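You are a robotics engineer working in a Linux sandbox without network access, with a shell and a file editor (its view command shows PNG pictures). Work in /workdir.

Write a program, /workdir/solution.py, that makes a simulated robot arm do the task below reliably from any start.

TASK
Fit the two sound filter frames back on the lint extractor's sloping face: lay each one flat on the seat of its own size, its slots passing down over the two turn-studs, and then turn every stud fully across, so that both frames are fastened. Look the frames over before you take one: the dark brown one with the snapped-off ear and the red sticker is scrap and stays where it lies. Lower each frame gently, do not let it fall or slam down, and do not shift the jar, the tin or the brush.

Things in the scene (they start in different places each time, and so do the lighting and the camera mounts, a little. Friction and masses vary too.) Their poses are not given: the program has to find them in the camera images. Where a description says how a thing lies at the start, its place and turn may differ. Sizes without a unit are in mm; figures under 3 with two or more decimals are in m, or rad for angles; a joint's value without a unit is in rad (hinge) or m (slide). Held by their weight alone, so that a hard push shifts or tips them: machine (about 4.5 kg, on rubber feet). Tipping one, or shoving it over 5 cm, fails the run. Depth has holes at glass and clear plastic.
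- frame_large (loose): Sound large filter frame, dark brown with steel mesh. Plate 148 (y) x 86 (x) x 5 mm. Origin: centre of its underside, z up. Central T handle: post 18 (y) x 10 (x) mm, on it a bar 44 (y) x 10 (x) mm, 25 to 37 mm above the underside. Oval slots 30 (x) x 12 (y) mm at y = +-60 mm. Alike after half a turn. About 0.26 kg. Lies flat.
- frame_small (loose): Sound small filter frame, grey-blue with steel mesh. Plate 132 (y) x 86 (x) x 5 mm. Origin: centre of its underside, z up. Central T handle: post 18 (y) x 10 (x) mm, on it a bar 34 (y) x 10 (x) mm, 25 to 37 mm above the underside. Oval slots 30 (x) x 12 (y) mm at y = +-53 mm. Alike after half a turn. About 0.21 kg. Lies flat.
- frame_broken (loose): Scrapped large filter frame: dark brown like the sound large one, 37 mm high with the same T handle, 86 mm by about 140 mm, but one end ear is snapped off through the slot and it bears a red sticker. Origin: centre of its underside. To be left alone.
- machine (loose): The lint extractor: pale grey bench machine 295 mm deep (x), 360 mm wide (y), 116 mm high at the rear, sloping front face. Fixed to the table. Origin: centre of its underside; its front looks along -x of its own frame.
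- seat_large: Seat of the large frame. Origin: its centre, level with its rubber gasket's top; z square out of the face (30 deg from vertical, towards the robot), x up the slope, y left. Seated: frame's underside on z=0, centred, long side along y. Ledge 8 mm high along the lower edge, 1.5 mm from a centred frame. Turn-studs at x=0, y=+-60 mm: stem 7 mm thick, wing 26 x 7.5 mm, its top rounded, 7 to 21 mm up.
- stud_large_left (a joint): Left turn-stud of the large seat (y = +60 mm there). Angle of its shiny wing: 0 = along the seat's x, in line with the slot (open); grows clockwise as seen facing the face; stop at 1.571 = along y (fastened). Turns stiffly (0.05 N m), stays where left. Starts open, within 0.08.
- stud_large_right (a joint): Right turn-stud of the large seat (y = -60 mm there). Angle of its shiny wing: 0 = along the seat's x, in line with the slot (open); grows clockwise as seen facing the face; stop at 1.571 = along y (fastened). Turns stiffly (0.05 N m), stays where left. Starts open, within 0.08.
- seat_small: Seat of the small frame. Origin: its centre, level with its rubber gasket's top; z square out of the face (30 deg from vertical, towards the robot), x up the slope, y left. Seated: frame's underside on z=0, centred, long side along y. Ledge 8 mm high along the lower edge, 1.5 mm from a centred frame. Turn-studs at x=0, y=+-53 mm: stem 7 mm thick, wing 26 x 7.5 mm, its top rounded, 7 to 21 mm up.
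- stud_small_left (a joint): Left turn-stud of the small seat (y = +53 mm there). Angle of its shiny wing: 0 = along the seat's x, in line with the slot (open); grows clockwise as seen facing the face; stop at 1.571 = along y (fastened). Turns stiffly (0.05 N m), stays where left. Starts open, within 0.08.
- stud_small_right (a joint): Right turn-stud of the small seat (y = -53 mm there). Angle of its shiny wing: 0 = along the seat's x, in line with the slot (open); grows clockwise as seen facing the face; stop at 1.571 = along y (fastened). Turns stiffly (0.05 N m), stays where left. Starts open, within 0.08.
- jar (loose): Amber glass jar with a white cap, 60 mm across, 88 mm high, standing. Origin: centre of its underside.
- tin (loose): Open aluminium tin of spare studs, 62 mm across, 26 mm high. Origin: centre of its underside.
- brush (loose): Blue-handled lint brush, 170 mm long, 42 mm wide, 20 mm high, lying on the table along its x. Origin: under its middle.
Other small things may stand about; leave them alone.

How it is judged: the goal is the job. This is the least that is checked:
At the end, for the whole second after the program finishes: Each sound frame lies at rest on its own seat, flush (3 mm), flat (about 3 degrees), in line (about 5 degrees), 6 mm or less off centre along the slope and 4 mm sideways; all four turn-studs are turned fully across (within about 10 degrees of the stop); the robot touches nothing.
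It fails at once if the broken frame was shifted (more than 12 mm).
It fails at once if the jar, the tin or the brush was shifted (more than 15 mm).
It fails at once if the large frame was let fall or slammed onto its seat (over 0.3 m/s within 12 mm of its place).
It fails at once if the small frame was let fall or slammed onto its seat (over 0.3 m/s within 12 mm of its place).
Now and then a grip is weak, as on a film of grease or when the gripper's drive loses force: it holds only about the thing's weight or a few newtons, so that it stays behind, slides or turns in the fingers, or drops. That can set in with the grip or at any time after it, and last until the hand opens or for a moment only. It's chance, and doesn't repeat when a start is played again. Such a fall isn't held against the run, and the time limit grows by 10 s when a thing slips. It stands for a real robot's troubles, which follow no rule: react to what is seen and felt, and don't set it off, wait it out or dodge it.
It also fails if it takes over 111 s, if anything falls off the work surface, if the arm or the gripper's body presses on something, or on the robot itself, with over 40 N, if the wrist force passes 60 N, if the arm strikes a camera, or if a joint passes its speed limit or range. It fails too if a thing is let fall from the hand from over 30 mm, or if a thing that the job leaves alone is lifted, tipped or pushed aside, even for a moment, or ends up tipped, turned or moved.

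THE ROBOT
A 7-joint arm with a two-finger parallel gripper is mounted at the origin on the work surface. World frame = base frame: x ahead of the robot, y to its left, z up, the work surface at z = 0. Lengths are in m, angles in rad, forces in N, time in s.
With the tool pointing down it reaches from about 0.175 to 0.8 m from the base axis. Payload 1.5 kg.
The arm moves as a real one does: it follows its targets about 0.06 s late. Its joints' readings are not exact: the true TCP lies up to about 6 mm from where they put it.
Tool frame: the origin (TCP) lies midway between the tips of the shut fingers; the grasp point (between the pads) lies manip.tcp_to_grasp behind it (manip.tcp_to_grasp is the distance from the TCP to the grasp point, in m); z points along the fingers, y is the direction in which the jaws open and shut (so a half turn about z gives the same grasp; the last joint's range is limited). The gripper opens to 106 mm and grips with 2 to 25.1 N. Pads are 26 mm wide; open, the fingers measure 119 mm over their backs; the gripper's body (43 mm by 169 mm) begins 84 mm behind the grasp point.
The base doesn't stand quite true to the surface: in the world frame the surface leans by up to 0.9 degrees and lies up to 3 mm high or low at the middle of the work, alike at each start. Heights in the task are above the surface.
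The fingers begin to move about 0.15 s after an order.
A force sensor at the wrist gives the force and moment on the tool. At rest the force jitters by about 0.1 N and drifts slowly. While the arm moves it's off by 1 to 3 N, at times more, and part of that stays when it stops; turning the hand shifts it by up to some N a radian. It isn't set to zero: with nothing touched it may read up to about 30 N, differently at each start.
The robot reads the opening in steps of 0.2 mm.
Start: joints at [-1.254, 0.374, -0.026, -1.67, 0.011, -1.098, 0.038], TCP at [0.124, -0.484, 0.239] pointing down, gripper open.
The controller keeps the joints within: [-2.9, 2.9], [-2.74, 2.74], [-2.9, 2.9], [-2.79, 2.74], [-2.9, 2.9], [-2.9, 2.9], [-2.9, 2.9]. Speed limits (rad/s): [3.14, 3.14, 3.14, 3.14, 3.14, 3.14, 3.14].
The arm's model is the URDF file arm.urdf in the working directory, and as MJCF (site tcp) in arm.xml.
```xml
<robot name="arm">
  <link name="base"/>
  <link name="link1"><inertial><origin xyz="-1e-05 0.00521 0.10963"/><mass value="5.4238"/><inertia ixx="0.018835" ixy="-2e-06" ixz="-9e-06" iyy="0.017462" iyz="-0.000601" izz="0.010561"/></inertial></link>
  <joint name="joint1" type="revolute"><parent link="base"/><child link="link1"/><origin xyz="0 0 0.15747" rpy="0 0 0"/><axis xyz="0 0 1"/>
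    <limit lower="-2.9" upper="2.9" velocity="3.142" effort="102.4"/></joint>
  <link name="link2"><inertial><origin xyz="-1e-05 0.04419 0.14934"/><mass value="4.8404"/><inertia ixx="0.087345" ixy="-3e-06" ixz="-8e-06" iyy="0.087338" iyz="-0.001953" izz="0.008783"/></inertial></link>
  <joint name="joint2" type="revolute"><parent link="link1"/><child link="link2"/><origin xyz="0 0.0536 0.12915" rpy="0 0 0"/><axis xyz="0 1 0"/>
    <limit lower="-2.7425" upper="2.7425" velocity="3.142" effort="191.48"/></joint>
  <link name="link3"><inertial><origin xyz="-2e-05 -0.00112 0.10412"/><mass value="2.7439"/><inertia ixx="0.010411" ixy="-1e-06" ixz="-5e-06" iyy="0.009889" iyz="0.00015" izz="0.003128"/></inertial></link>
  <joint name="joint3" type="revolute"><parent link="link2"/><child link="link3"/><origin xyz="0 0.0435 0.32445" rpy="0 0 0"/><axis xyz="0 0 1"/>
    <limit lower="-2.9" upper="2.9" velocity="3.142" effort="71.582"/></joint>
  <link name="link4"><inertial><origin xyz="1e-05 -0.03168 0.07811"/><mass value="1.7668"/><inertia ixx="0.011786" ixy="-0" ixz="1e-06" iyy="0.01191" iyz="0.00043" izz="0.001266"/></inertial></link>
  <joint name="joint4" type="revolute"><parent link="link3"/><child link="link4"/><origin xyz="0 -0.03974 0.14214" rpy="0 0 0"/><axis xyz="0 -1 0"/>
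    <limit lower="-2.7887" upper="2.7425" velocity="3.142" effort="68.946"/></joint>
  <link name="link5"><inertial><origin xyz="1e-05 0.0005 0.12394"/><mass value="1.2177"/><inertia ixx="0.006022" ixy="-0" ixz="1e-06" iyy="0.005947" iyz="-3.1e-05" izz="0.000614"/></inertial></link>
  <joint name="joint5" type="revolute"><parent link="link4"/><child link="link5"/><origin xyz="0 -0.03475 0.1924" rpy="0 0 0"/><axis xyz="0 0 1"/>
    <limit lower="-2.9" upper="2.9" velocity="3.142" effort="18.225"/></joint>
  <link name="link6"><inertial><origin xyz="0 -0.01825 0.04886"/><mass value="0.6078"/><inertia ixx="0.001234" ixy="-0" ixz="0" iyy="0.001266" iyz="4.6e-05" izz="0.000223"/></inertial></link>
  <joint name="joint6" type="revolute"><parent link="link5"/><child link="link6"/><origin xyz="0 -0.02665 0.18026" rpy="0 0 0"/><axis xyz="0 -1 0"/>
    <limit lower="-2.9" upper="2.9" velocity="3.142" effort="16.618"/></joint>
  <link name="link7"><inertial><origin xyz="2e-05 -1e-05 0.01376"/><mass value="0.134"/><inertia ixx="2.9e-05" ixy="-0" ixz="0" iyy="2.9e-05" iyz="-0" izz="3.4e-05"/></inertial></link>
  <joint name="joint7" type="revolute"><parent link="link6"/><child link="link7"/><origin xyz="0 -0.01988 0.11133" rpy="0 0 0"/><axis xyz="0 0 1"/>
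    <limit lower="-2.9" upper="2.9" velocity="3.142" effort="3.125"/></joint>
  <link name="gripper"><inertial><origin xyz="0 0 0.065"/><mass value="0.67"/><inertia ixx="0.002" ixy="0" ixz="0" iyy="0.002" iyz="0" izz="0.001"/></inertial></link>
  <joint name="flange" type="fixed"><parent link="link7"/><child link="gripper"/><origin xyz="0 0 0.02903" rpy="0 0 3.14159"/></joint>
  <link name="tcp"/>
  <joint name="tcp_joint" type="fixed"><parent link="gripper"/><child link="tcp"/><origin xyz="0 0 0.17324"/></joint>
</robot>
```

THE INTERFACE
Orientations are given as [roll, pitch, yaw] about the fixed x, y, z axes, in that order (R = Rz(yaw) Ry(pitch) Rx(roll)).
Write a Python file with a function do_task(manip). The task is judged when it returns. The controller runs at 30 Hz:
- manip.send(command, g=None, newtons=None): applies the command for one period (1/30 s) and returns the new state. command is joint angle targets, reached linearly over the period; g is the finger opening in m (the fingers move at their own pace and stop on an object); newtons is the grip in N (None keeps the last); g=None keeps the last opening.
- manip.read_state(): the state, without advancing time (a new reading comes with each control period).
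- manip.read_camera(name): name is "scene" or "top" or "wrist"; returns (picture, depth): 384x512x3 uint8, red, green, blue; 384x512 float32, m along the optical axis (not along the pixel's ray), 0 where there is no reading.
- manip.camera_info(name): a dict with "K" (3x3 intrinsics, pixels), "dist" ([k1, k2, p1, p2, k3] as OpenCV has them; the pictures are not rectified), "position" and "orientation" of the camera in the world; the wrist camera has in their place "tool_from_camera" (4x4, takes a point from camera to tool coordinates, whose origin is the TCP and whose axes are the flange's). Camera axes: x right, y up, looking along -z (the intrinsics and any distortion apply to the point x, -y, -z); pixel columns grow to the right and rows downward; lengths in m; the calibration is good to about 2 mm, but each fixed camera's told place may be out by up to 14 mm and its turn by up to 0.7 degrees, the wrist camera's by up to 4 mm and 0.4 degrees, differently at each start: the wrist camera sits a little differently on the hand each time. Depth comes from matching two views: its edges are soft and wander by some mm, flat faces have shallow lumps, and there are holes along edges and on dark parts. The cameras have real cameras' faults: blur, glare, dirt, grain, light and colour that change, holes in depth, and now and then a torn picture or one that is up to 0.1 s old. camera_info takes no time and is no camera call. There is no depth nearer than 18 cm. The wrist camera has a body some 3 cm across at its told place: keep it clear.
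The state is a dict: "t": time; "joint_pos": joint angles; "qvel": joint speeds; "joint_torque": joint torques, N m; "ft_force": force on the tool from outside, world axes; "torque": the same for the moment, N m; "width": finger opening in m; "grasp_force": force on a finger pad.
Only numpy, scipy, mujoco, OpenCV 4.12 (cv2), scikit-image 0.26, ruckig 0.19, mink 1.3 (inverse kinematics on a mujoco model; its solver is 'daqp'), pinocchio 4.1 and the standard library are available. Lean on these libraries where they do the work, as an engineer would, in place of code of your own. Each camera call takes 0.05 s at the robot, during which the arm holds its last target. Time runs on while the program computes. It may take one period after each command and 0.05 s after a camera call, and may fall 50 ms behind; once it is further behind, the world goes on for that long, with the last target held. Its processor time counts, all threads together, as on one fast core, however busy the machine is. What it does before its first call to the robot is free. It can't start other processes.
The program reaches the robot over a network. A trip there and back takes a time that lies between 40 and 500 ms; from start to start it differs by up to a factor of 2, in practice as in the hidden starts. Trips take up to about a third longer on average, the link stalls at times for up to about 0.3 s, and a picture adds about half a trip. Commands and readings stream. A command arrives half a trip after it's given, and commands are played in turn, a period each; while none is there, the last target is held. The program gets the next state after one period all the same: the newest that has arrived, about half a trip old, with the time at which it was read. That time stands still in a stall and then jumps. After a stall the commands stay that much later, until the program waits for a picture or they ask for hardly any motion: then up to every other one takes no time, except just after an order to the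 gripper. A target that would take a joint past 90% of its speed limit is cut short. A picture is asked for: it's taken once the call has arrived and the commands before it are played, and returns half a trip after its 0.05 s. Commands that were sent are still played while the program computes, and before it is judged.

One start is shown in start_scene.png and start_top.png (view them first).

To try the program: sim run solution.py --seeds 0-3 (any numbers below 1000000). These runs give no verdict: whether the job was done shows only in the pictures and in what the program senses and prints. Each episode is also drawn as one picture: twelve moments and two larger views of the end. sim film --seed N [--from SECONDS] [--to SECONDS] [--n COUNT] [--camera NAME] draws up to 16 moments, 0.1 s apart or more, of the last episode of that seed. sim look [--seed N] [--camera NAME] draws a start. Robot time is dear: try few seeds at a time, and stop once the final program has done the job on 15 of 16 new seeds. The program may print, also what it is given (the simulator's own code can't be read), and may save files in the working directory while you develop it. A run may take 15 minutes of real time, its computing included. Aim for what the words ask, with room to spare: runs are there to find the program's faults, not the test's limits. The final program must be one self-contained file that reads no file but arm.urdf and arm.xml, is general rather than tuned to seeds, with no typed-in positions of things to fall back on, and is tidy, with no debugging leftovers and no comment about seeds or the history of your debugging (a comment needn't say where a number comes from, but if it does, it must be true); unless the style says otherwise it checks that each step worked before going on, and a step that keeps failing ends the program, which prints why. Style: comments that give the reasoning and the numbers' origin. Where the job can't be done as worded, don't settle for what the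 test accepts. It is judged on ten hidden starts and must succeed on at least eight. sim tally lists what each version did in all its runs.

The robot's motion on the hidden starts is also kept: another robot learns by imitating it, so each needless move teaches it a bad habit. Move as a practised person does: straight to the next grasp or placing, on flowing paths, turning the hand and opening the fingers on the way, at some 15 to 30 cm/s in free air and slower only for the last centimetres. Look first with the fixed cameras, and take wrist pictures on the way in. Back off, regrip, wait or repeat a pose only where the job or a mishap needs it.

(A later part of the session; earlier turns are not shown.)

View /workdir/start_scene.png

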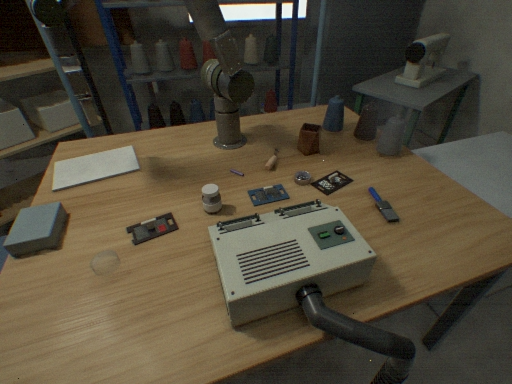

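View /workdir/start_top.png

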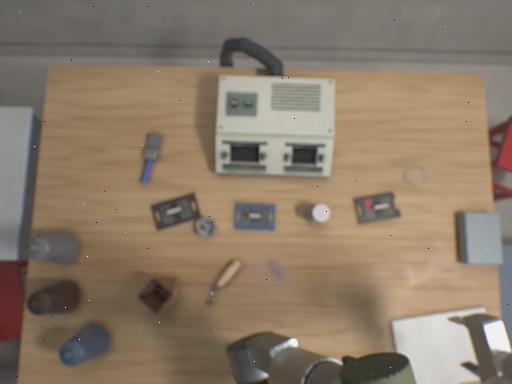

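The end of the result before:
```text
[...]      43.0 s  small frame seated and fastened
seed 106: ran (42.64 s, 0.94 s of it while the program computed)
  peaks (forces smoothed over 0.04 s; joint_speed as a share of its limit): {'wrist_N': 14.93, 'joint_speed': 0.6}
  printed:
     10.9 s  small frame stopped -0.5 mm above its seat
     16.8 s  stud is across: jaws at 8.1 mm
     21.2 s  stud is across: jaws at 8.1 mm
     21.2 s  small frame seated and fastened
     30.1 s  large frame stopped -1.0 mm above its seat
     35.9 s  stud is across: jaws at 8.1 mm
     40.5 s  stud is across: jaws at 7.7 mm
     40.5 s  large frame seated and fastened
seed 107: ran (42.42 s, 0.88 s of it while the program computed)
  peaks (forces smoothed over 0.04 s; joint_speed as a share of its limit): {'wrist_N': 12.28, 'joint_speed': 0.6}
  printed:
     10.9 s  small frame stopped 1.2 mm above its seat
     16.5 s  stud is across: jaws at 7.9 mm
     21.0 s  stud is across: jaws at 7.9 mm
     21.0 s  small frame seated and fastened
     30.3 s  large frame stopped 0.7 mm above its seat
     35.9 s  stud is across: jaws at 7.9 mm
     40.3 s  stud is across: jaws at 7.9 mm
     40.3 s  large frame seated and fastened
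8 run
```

```bash
cd /workdir; sim run solution.py --seeds 108-115 | grep -v "picture\|stud is across"; sim tally | tail -8; python - <<'E'
import cv2,glob,os,numpy as np
for k,rng in (('o.png',range(100,108)),('o2.png',range(108,116))):
    ims=[]
    for s in rng:
        im=cv2.imread(max(glob.glob('pics/film_*_%d.png'%s),key=os.path.getmtime))[675:]
        a=im[:,:600];b=cv2.resize(im[130:330,740:1070],(400,243));b=np.vstack([b,np.zeros((len(a)-243,400,3),np.uint8)])
        x=np.hstack([a,b]);cv2.putText(x,str(s),(620,300),0,1,(255,255,255),2);ims.append(x)
    cv2.imwrite(k,np.vstack([np.hstack(ims[i:i+2]) for i in range(0,8,2)]))
E
```

View /workdir/o.png

View /workdir/o2.png

```text
seed 108: ran (42.1 s, 0.87 s of it while the program computed)
  peaks (forces smoothed over 0.04 s; joint_speed as a share of its limit): {'wrist_N': 13.0, 'joint_speed': 0.65}
  printed:
     10.5 s  small frame stopped -0.4 mm above its seat
     20.6 s  small frame seated and fastened
     30.0 s  large frame stopped -0.5 mm above its seat
     40.0 s  large frame seated and fastened
seed 109: ran (44.23 s, 0.88 s of it while the program computed)
  peaks (forces smoothed over 0.04 s; joint_speed as a share of its limit): {'wrist_N': 16.58, 'joint_speed': 0.6}
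  printed:
     11.6 s  small frame stopped -1.1 mm above its seat
     21.9 s  small frame seated and fastened
     31.9 s  large frame stopped -0.6 mm above its seat
     42.1 s  large frame seated and fastened
seed 110: ran (41.63 s, 0.92 s of it while the program computed)
  peaks (forces smoothed over 0.04 s; joint_speed as a share of its limit): {'wrist_N': 11.94, 'joint_speed': 0.6}
  printed:
     10.6 s  small frame stopped 0.1 mm above its seat
     20.6 s  small frame seated and fastened
     29.5 s  large frame stopped -0.1 mm above its seat
     39.5 s  large frame seated and fastened
seed 111: ran (42.14 s, 0.88 s of it while the program computed)
  peaks (forces smoothed over 0.04 s; joint_speed as a share of its limit): {'wrist_N': 16.73, 'joint_speed': 0.61}
  printed:
     11.4 s  large frame stopped -1.0 mm above its seat
     21.5 s  large frame seated and fastened
     30.1 s  small frame stopped -0.4 mm above its seat
     40.0 s  small frame seated and fastened
seed 112: ran (44.49 s, 0.99 s of it while the program computed)
  peaks (forces smoothed over 0.04 s; joint_speed as a share of its limit): {'wrist_N': 29.74, 'joint_speed': 0.59}
  printed:
     10.5 s  small frame stopped -0.4 mm above its seat
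     20.4 s  small frame seated and fastened
     28.3 s  large frame stopped 6.4 mm above its seat
     32.6 s  large frame stopped 1.7 mm above its seat
     42.4 s  large frame seated and fastened
seed 113: ran (54.42 s, 1.9 s of it while the program computed)
  peaks (forces smoothed over 0.04 s; joint_speed as a share of its limit): {'wrist_N': 14.43, 'joint_speed': 0.6}
  printed:
     11.0 s  large frame stopped 0.4 mm above its seat
     21.3 s  large frame seated and fastened
     27.2 s  the small frame is not in the fingers
     33.4 s  the small frame is not in the fingers
     42.0 s  small frame stopped 0.9 mm above its seat
     52.3 s  small frame seated and fastened
seed 114: ran (44.55 s, 0.88 s of it while the program computed)
  peaks (forces smoothed over 0.04 s; joint_speed as a share of its limit): {'wrist_N': 14.67, 'joint_speed': 0.68}
  printed:
     10.8 s  large frame stopped -0.8 mm above its seat
     21.1 s  large frame seated and fastened
     32.2 s  small frame stopped 0.6 mm above its seat
     42.4 s  small frame seated and fastened
seed 115: ran (41.93 s, 0.9 s of it while the program computed)
  peaks (forces smoothed over 0.04 s; joint_speed as a share of its limit): {'wrist_N': 12.32, 'joint_speed': 0.61}
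  printed:
     11.3 s  large frame stopped -0.7 mm above its seat
     21.4 s  large frame seated and fastened
     29.8 s  small frame stopped 0.5 mm above its seat
     39.8 s  small frame seated and fastened
8 run
version 2, probe.py: 2 runs, on seeds 0-1; peak wrist force 8 N, highest fall 0 mm, largest shift of a thing to be left alone 0 mm
version 3, probe.py: 2 runs, on seeds 2-3; peak wrist force 1 N, highest fall 0 mm, largest shift of a thing to be left alone 0 mm
version 4, dev.py: 6 runs, on seeds 0-3; peak wrist force 20 N, highest fall 0 mm, largest shift of a thing to be left alone 0 mm
version 5, dev.py: 8 runs, on seeds 4-11; peak wrist force 15 N, highest fall 0 mm, largest shift of a thing to be left alone 0 mm
version 6, drop.py: 7 runs, on seeds 12-17; peak wrist force 61 N, highest fall 80 mm, largest shift of a thing to be left alone 97 mm
version 7, drop.py: 8 runs, on seeds 18-22; peak wrist force 60 N, highest fall 61 mm, largest shift of a thing to be left alone 2 mm
version 8, stud.py: 2 runs, on seeds 23; peak wrist force 12 N, highest fall 0 mm, largest shift of a thing to be left alone 0 mm
version 9, solution.py as it stands: 16 runs, on seeds 100-115; peak wrist force 30 N, highest fall 71 mm, largest shift of a thing to be left alone 0 mm
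```

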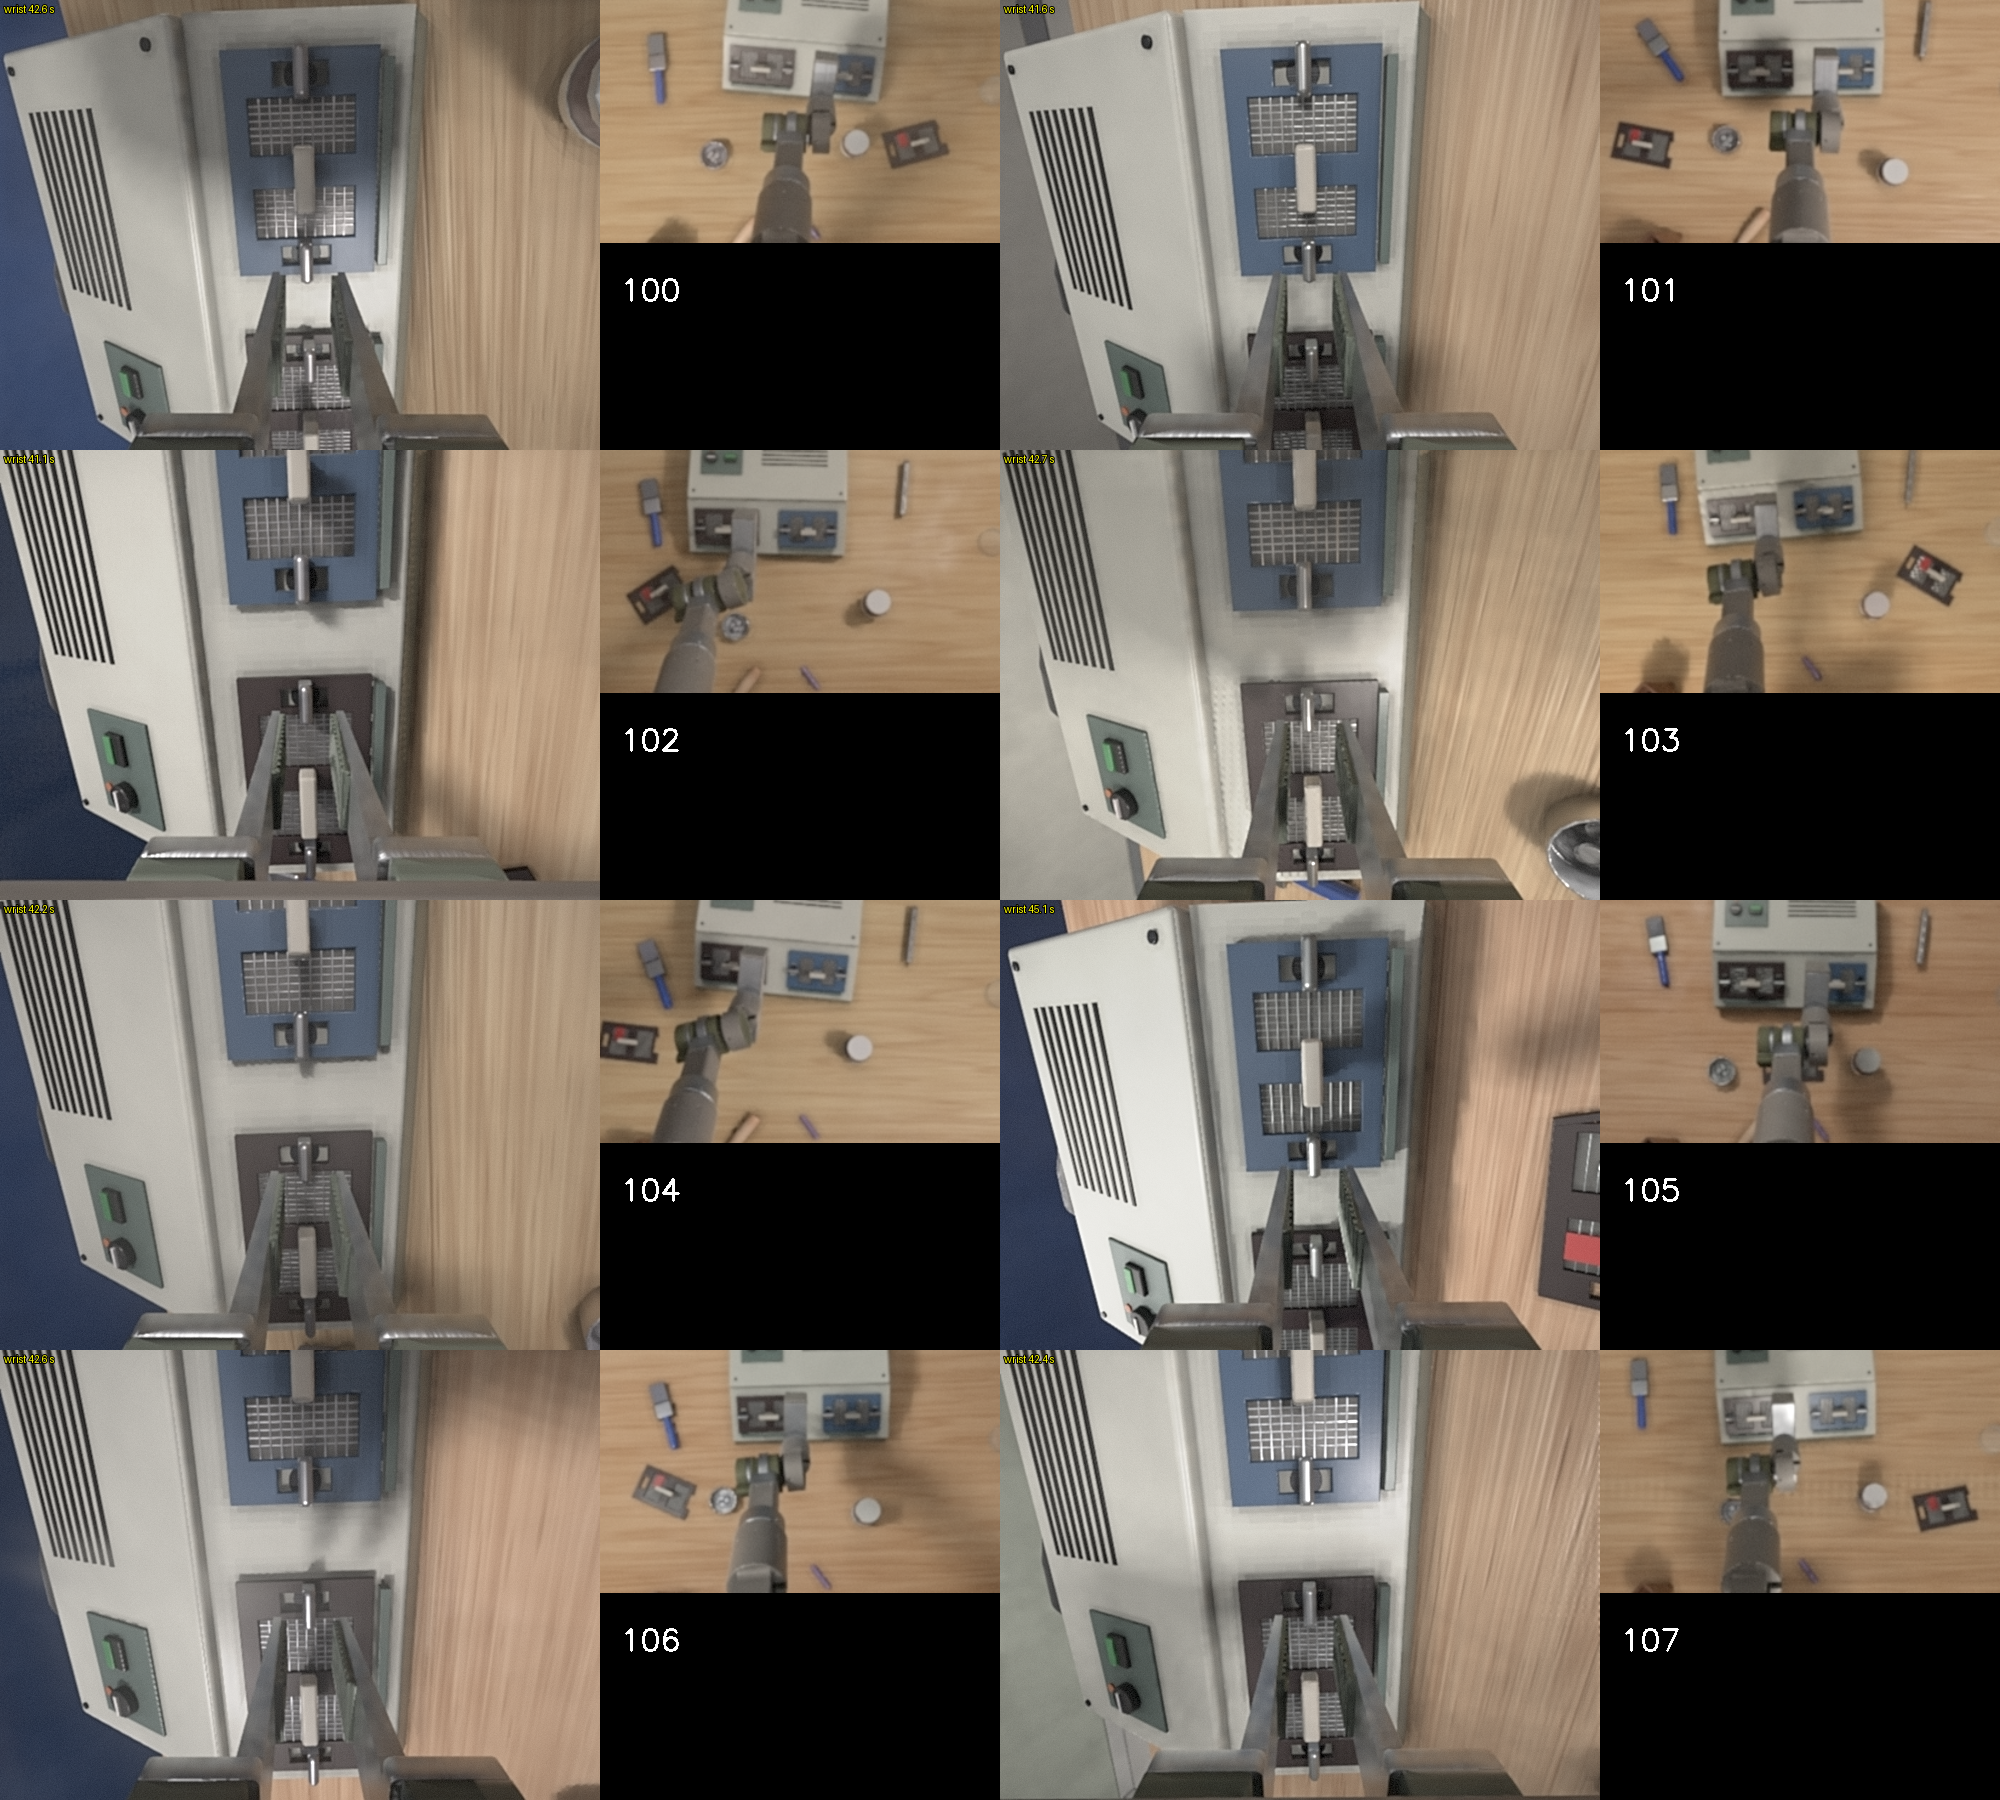

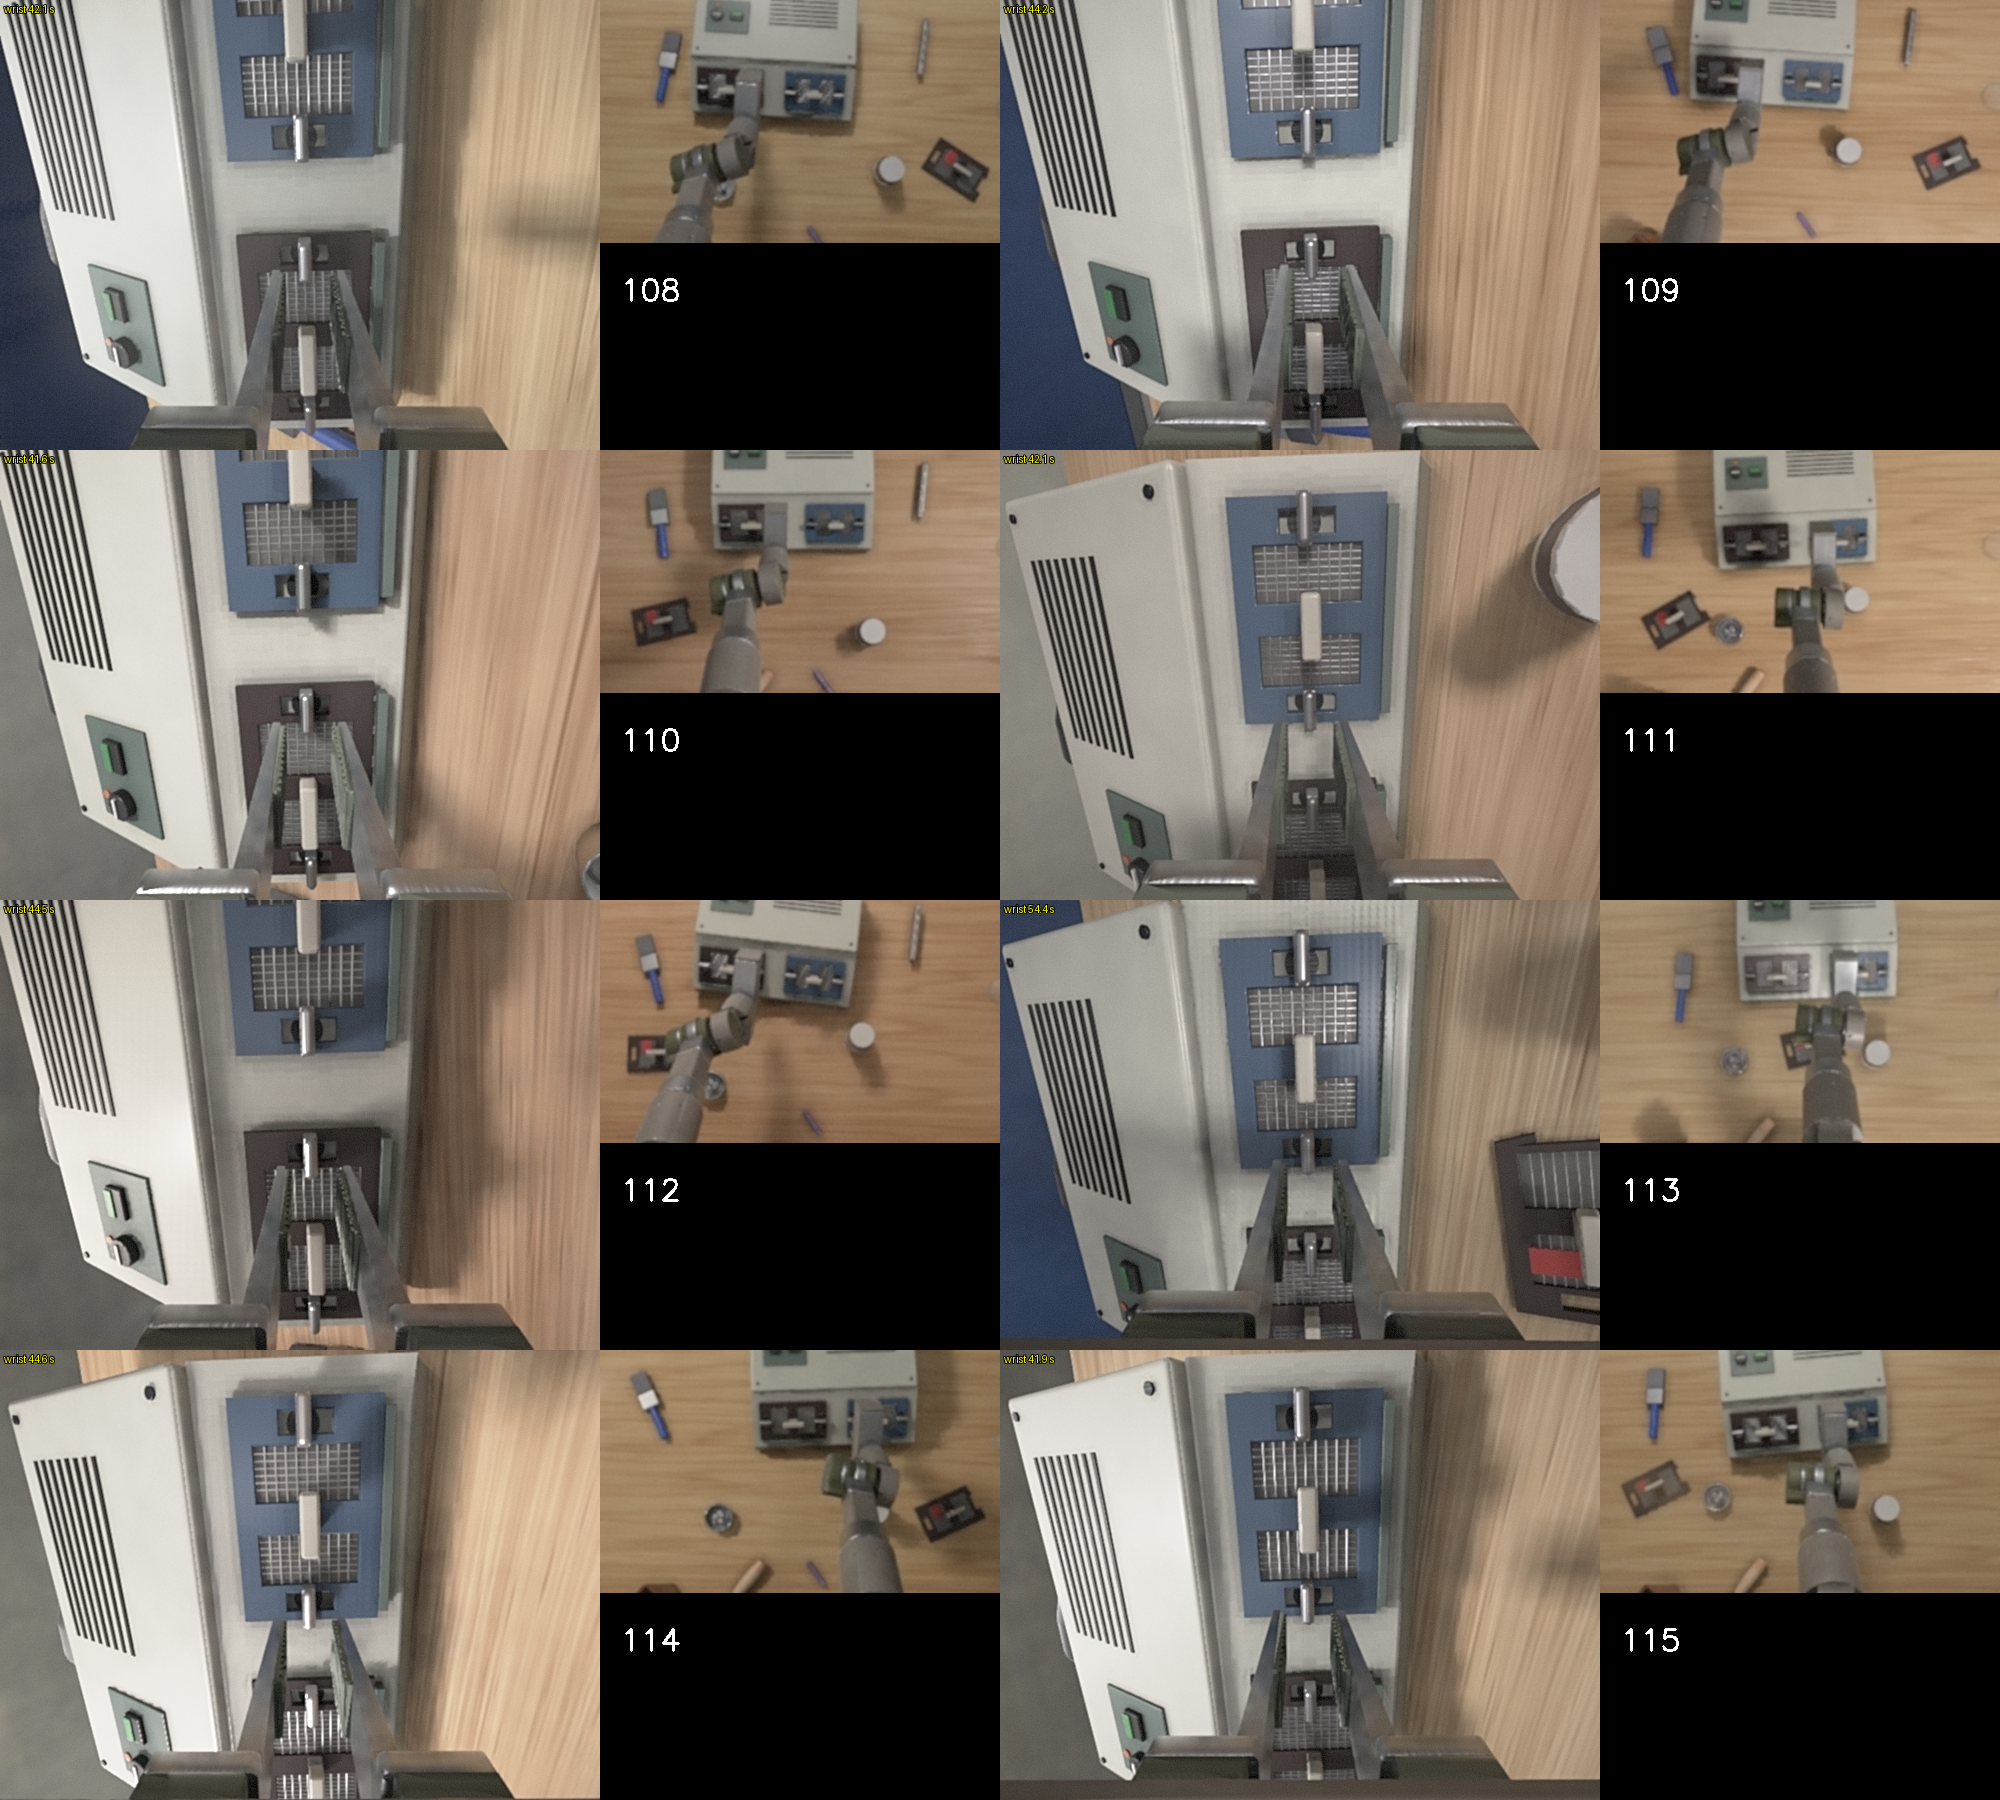

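```bash
cd /workdir; sim film --seed 113 --from 26 --to 34 --n 16 --camera wrist; sim film --seed 112 --from 26 --to 33 --n 8 --camera wrist; sim film --seed 12 --from 6 --to 15 --n 12 --camera scene; ls -t pics/part* | head -3; python - <<'E'
import cv2,glob,os,numpy as np
ims=[cv2.imread(max(glob.glob('pics/part_*_%d.png'%s),key=os.path.getmtime)) for s in (113,112,12)]
cv2.imwrite('o.png',ims[0]);cv2.imwrite('o2.png',ims[1]);cv2.imwrite('o3.png',ims[2])
E
```

View /workdir/o.png

View /workdir/o2.png

View /workdir/o3.png

```text
picture: /workdir/pics/part_1_113.png
picture: /workdir/pics/part_2_112.png
picture: /workdir/pics/part_3_12.png
pics/part_3_12.png
pics/part_2_112.png
pics/part_1_113.png
```

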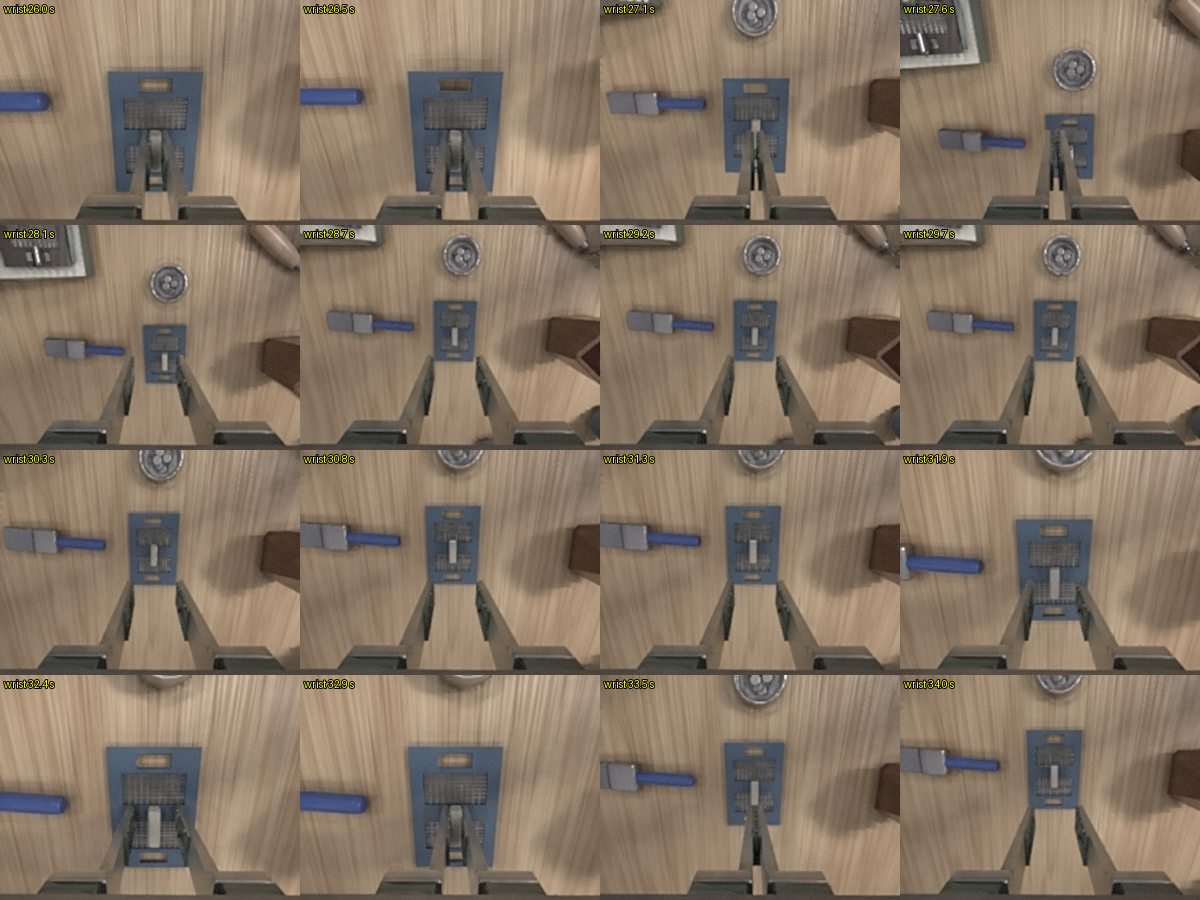

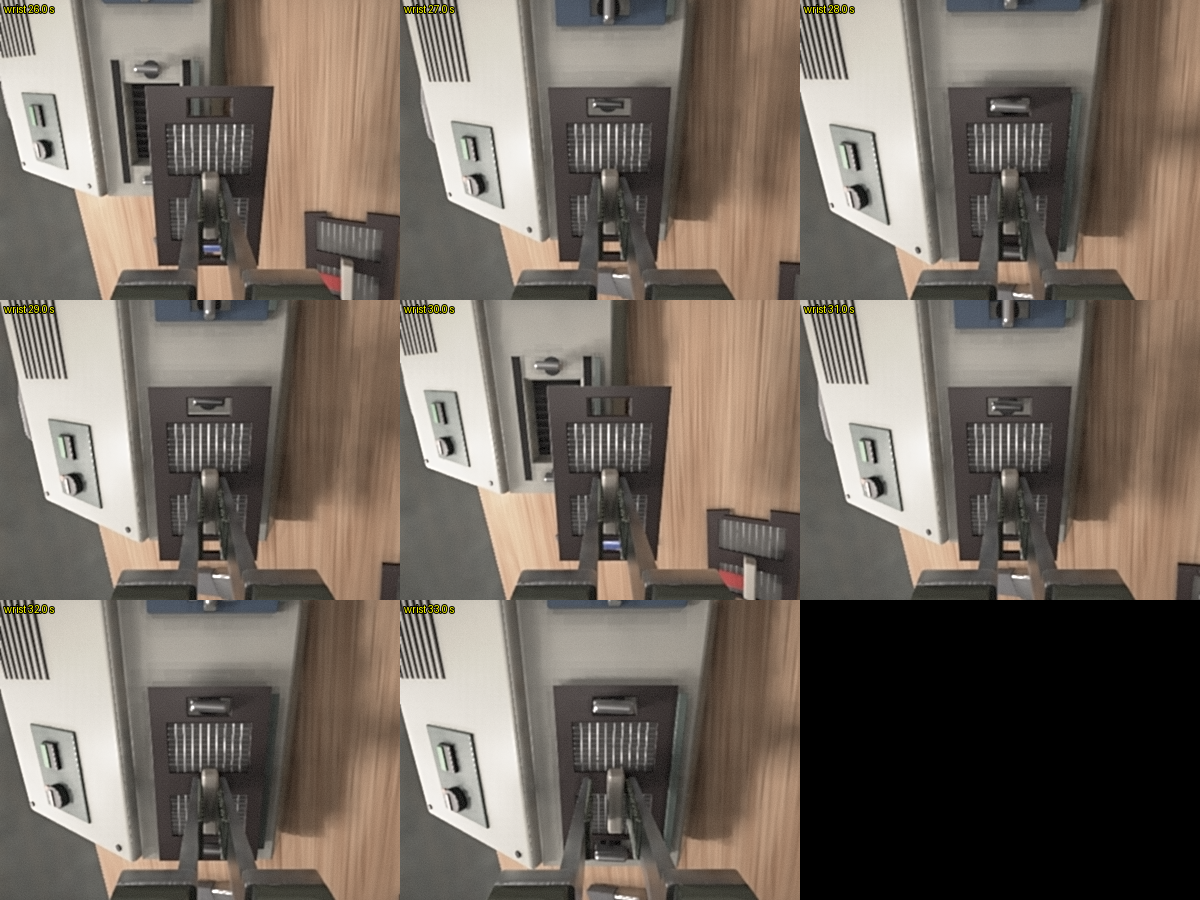

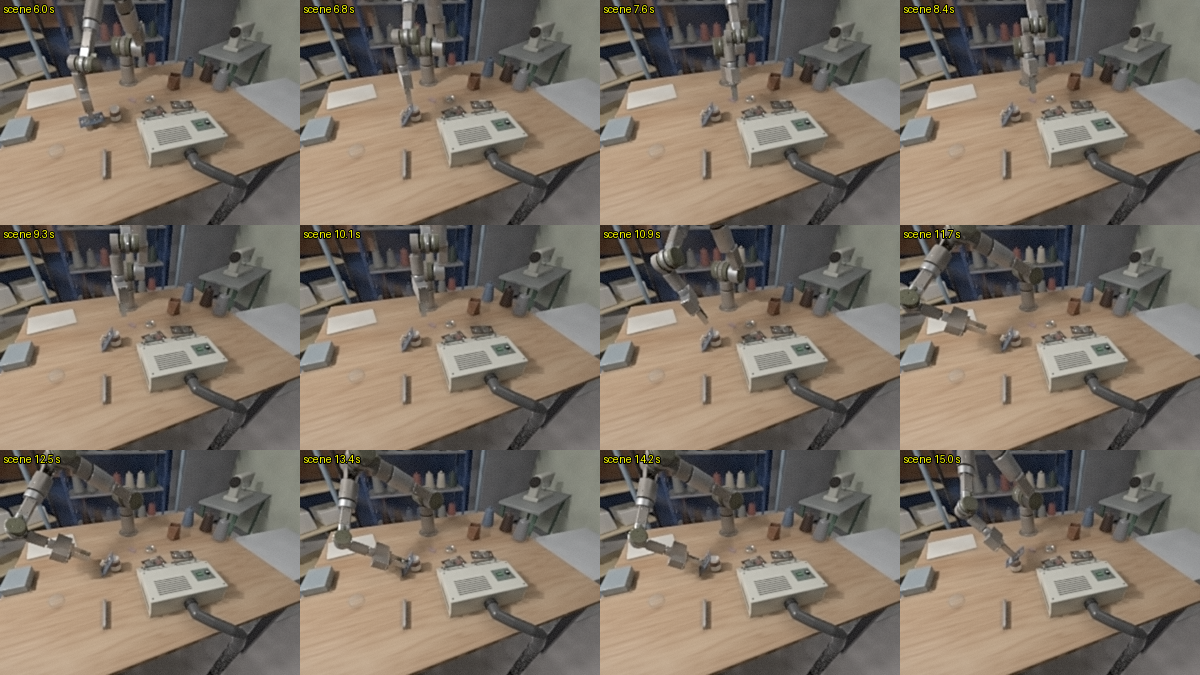

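```bash
cd /workdir && python -m py_compile solution.py && wc -l solution.py && grep -n -i -E "seed|debug|open\(|imwrite|np\.save|np\.load" solution.py; sim tally
```

```text
1101 solution.py
510:        for seed in points[rng.integers(len(points), size=40)]:
511:            patch = points[norm(points - seed, axis=1) < 0.02]
version 1, probe.py: 4 runs, on seeds 0-3; peak wrist force 0 N, highest fall 0 mm, largest shift of a thing to be left alone 0 mm
version 2, probe.py: 2 runs, on seeds 0-1; peak wrist force 8 N, highest fall 0 mm, largest shift of a thing to be left alone 0 mm
version 3, probe.py: 2 runs, on seeds 2-3; peak wrist force 1 N, highest fall 0 mm, largest shift of a thing to be left alone 0 mm
version 4, dev.py: 6 runs, on seeds 0-3; peak wrist force 20 N, highest fall 0 mm, largest shift of a thing to be left alone 0 mm
version 5, dev.py: 8 runs, on seeds 4-11; peak wrist force 15 N, highest fall 0 mm, largest shift of a thing to be left alone 0 mm
version 6, drop.py: 7 runs, on seeds 12-17; peak wrist force 61 N, highest fall 80 mm, largest shift of a thing to be left alone 97 mm
version 7, drop.py: 8 runs, on seeds 18-22; peak wrist force 60 N, highest fall 61 mm, largest shift of a thing to be left alone 2 mm
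version 8, stud.py: 2 runs, on seeds 23; peak wrist force 12 N, highest fall 0 mm, largest shift of a thing to be left alone 0 mm
version 9, solution.py as it stands: 16 runs, on seeds 100-115; peak wrist force 30 N, highest fall 71 mm, largest shift of a thing to be left alone 0 mm
```

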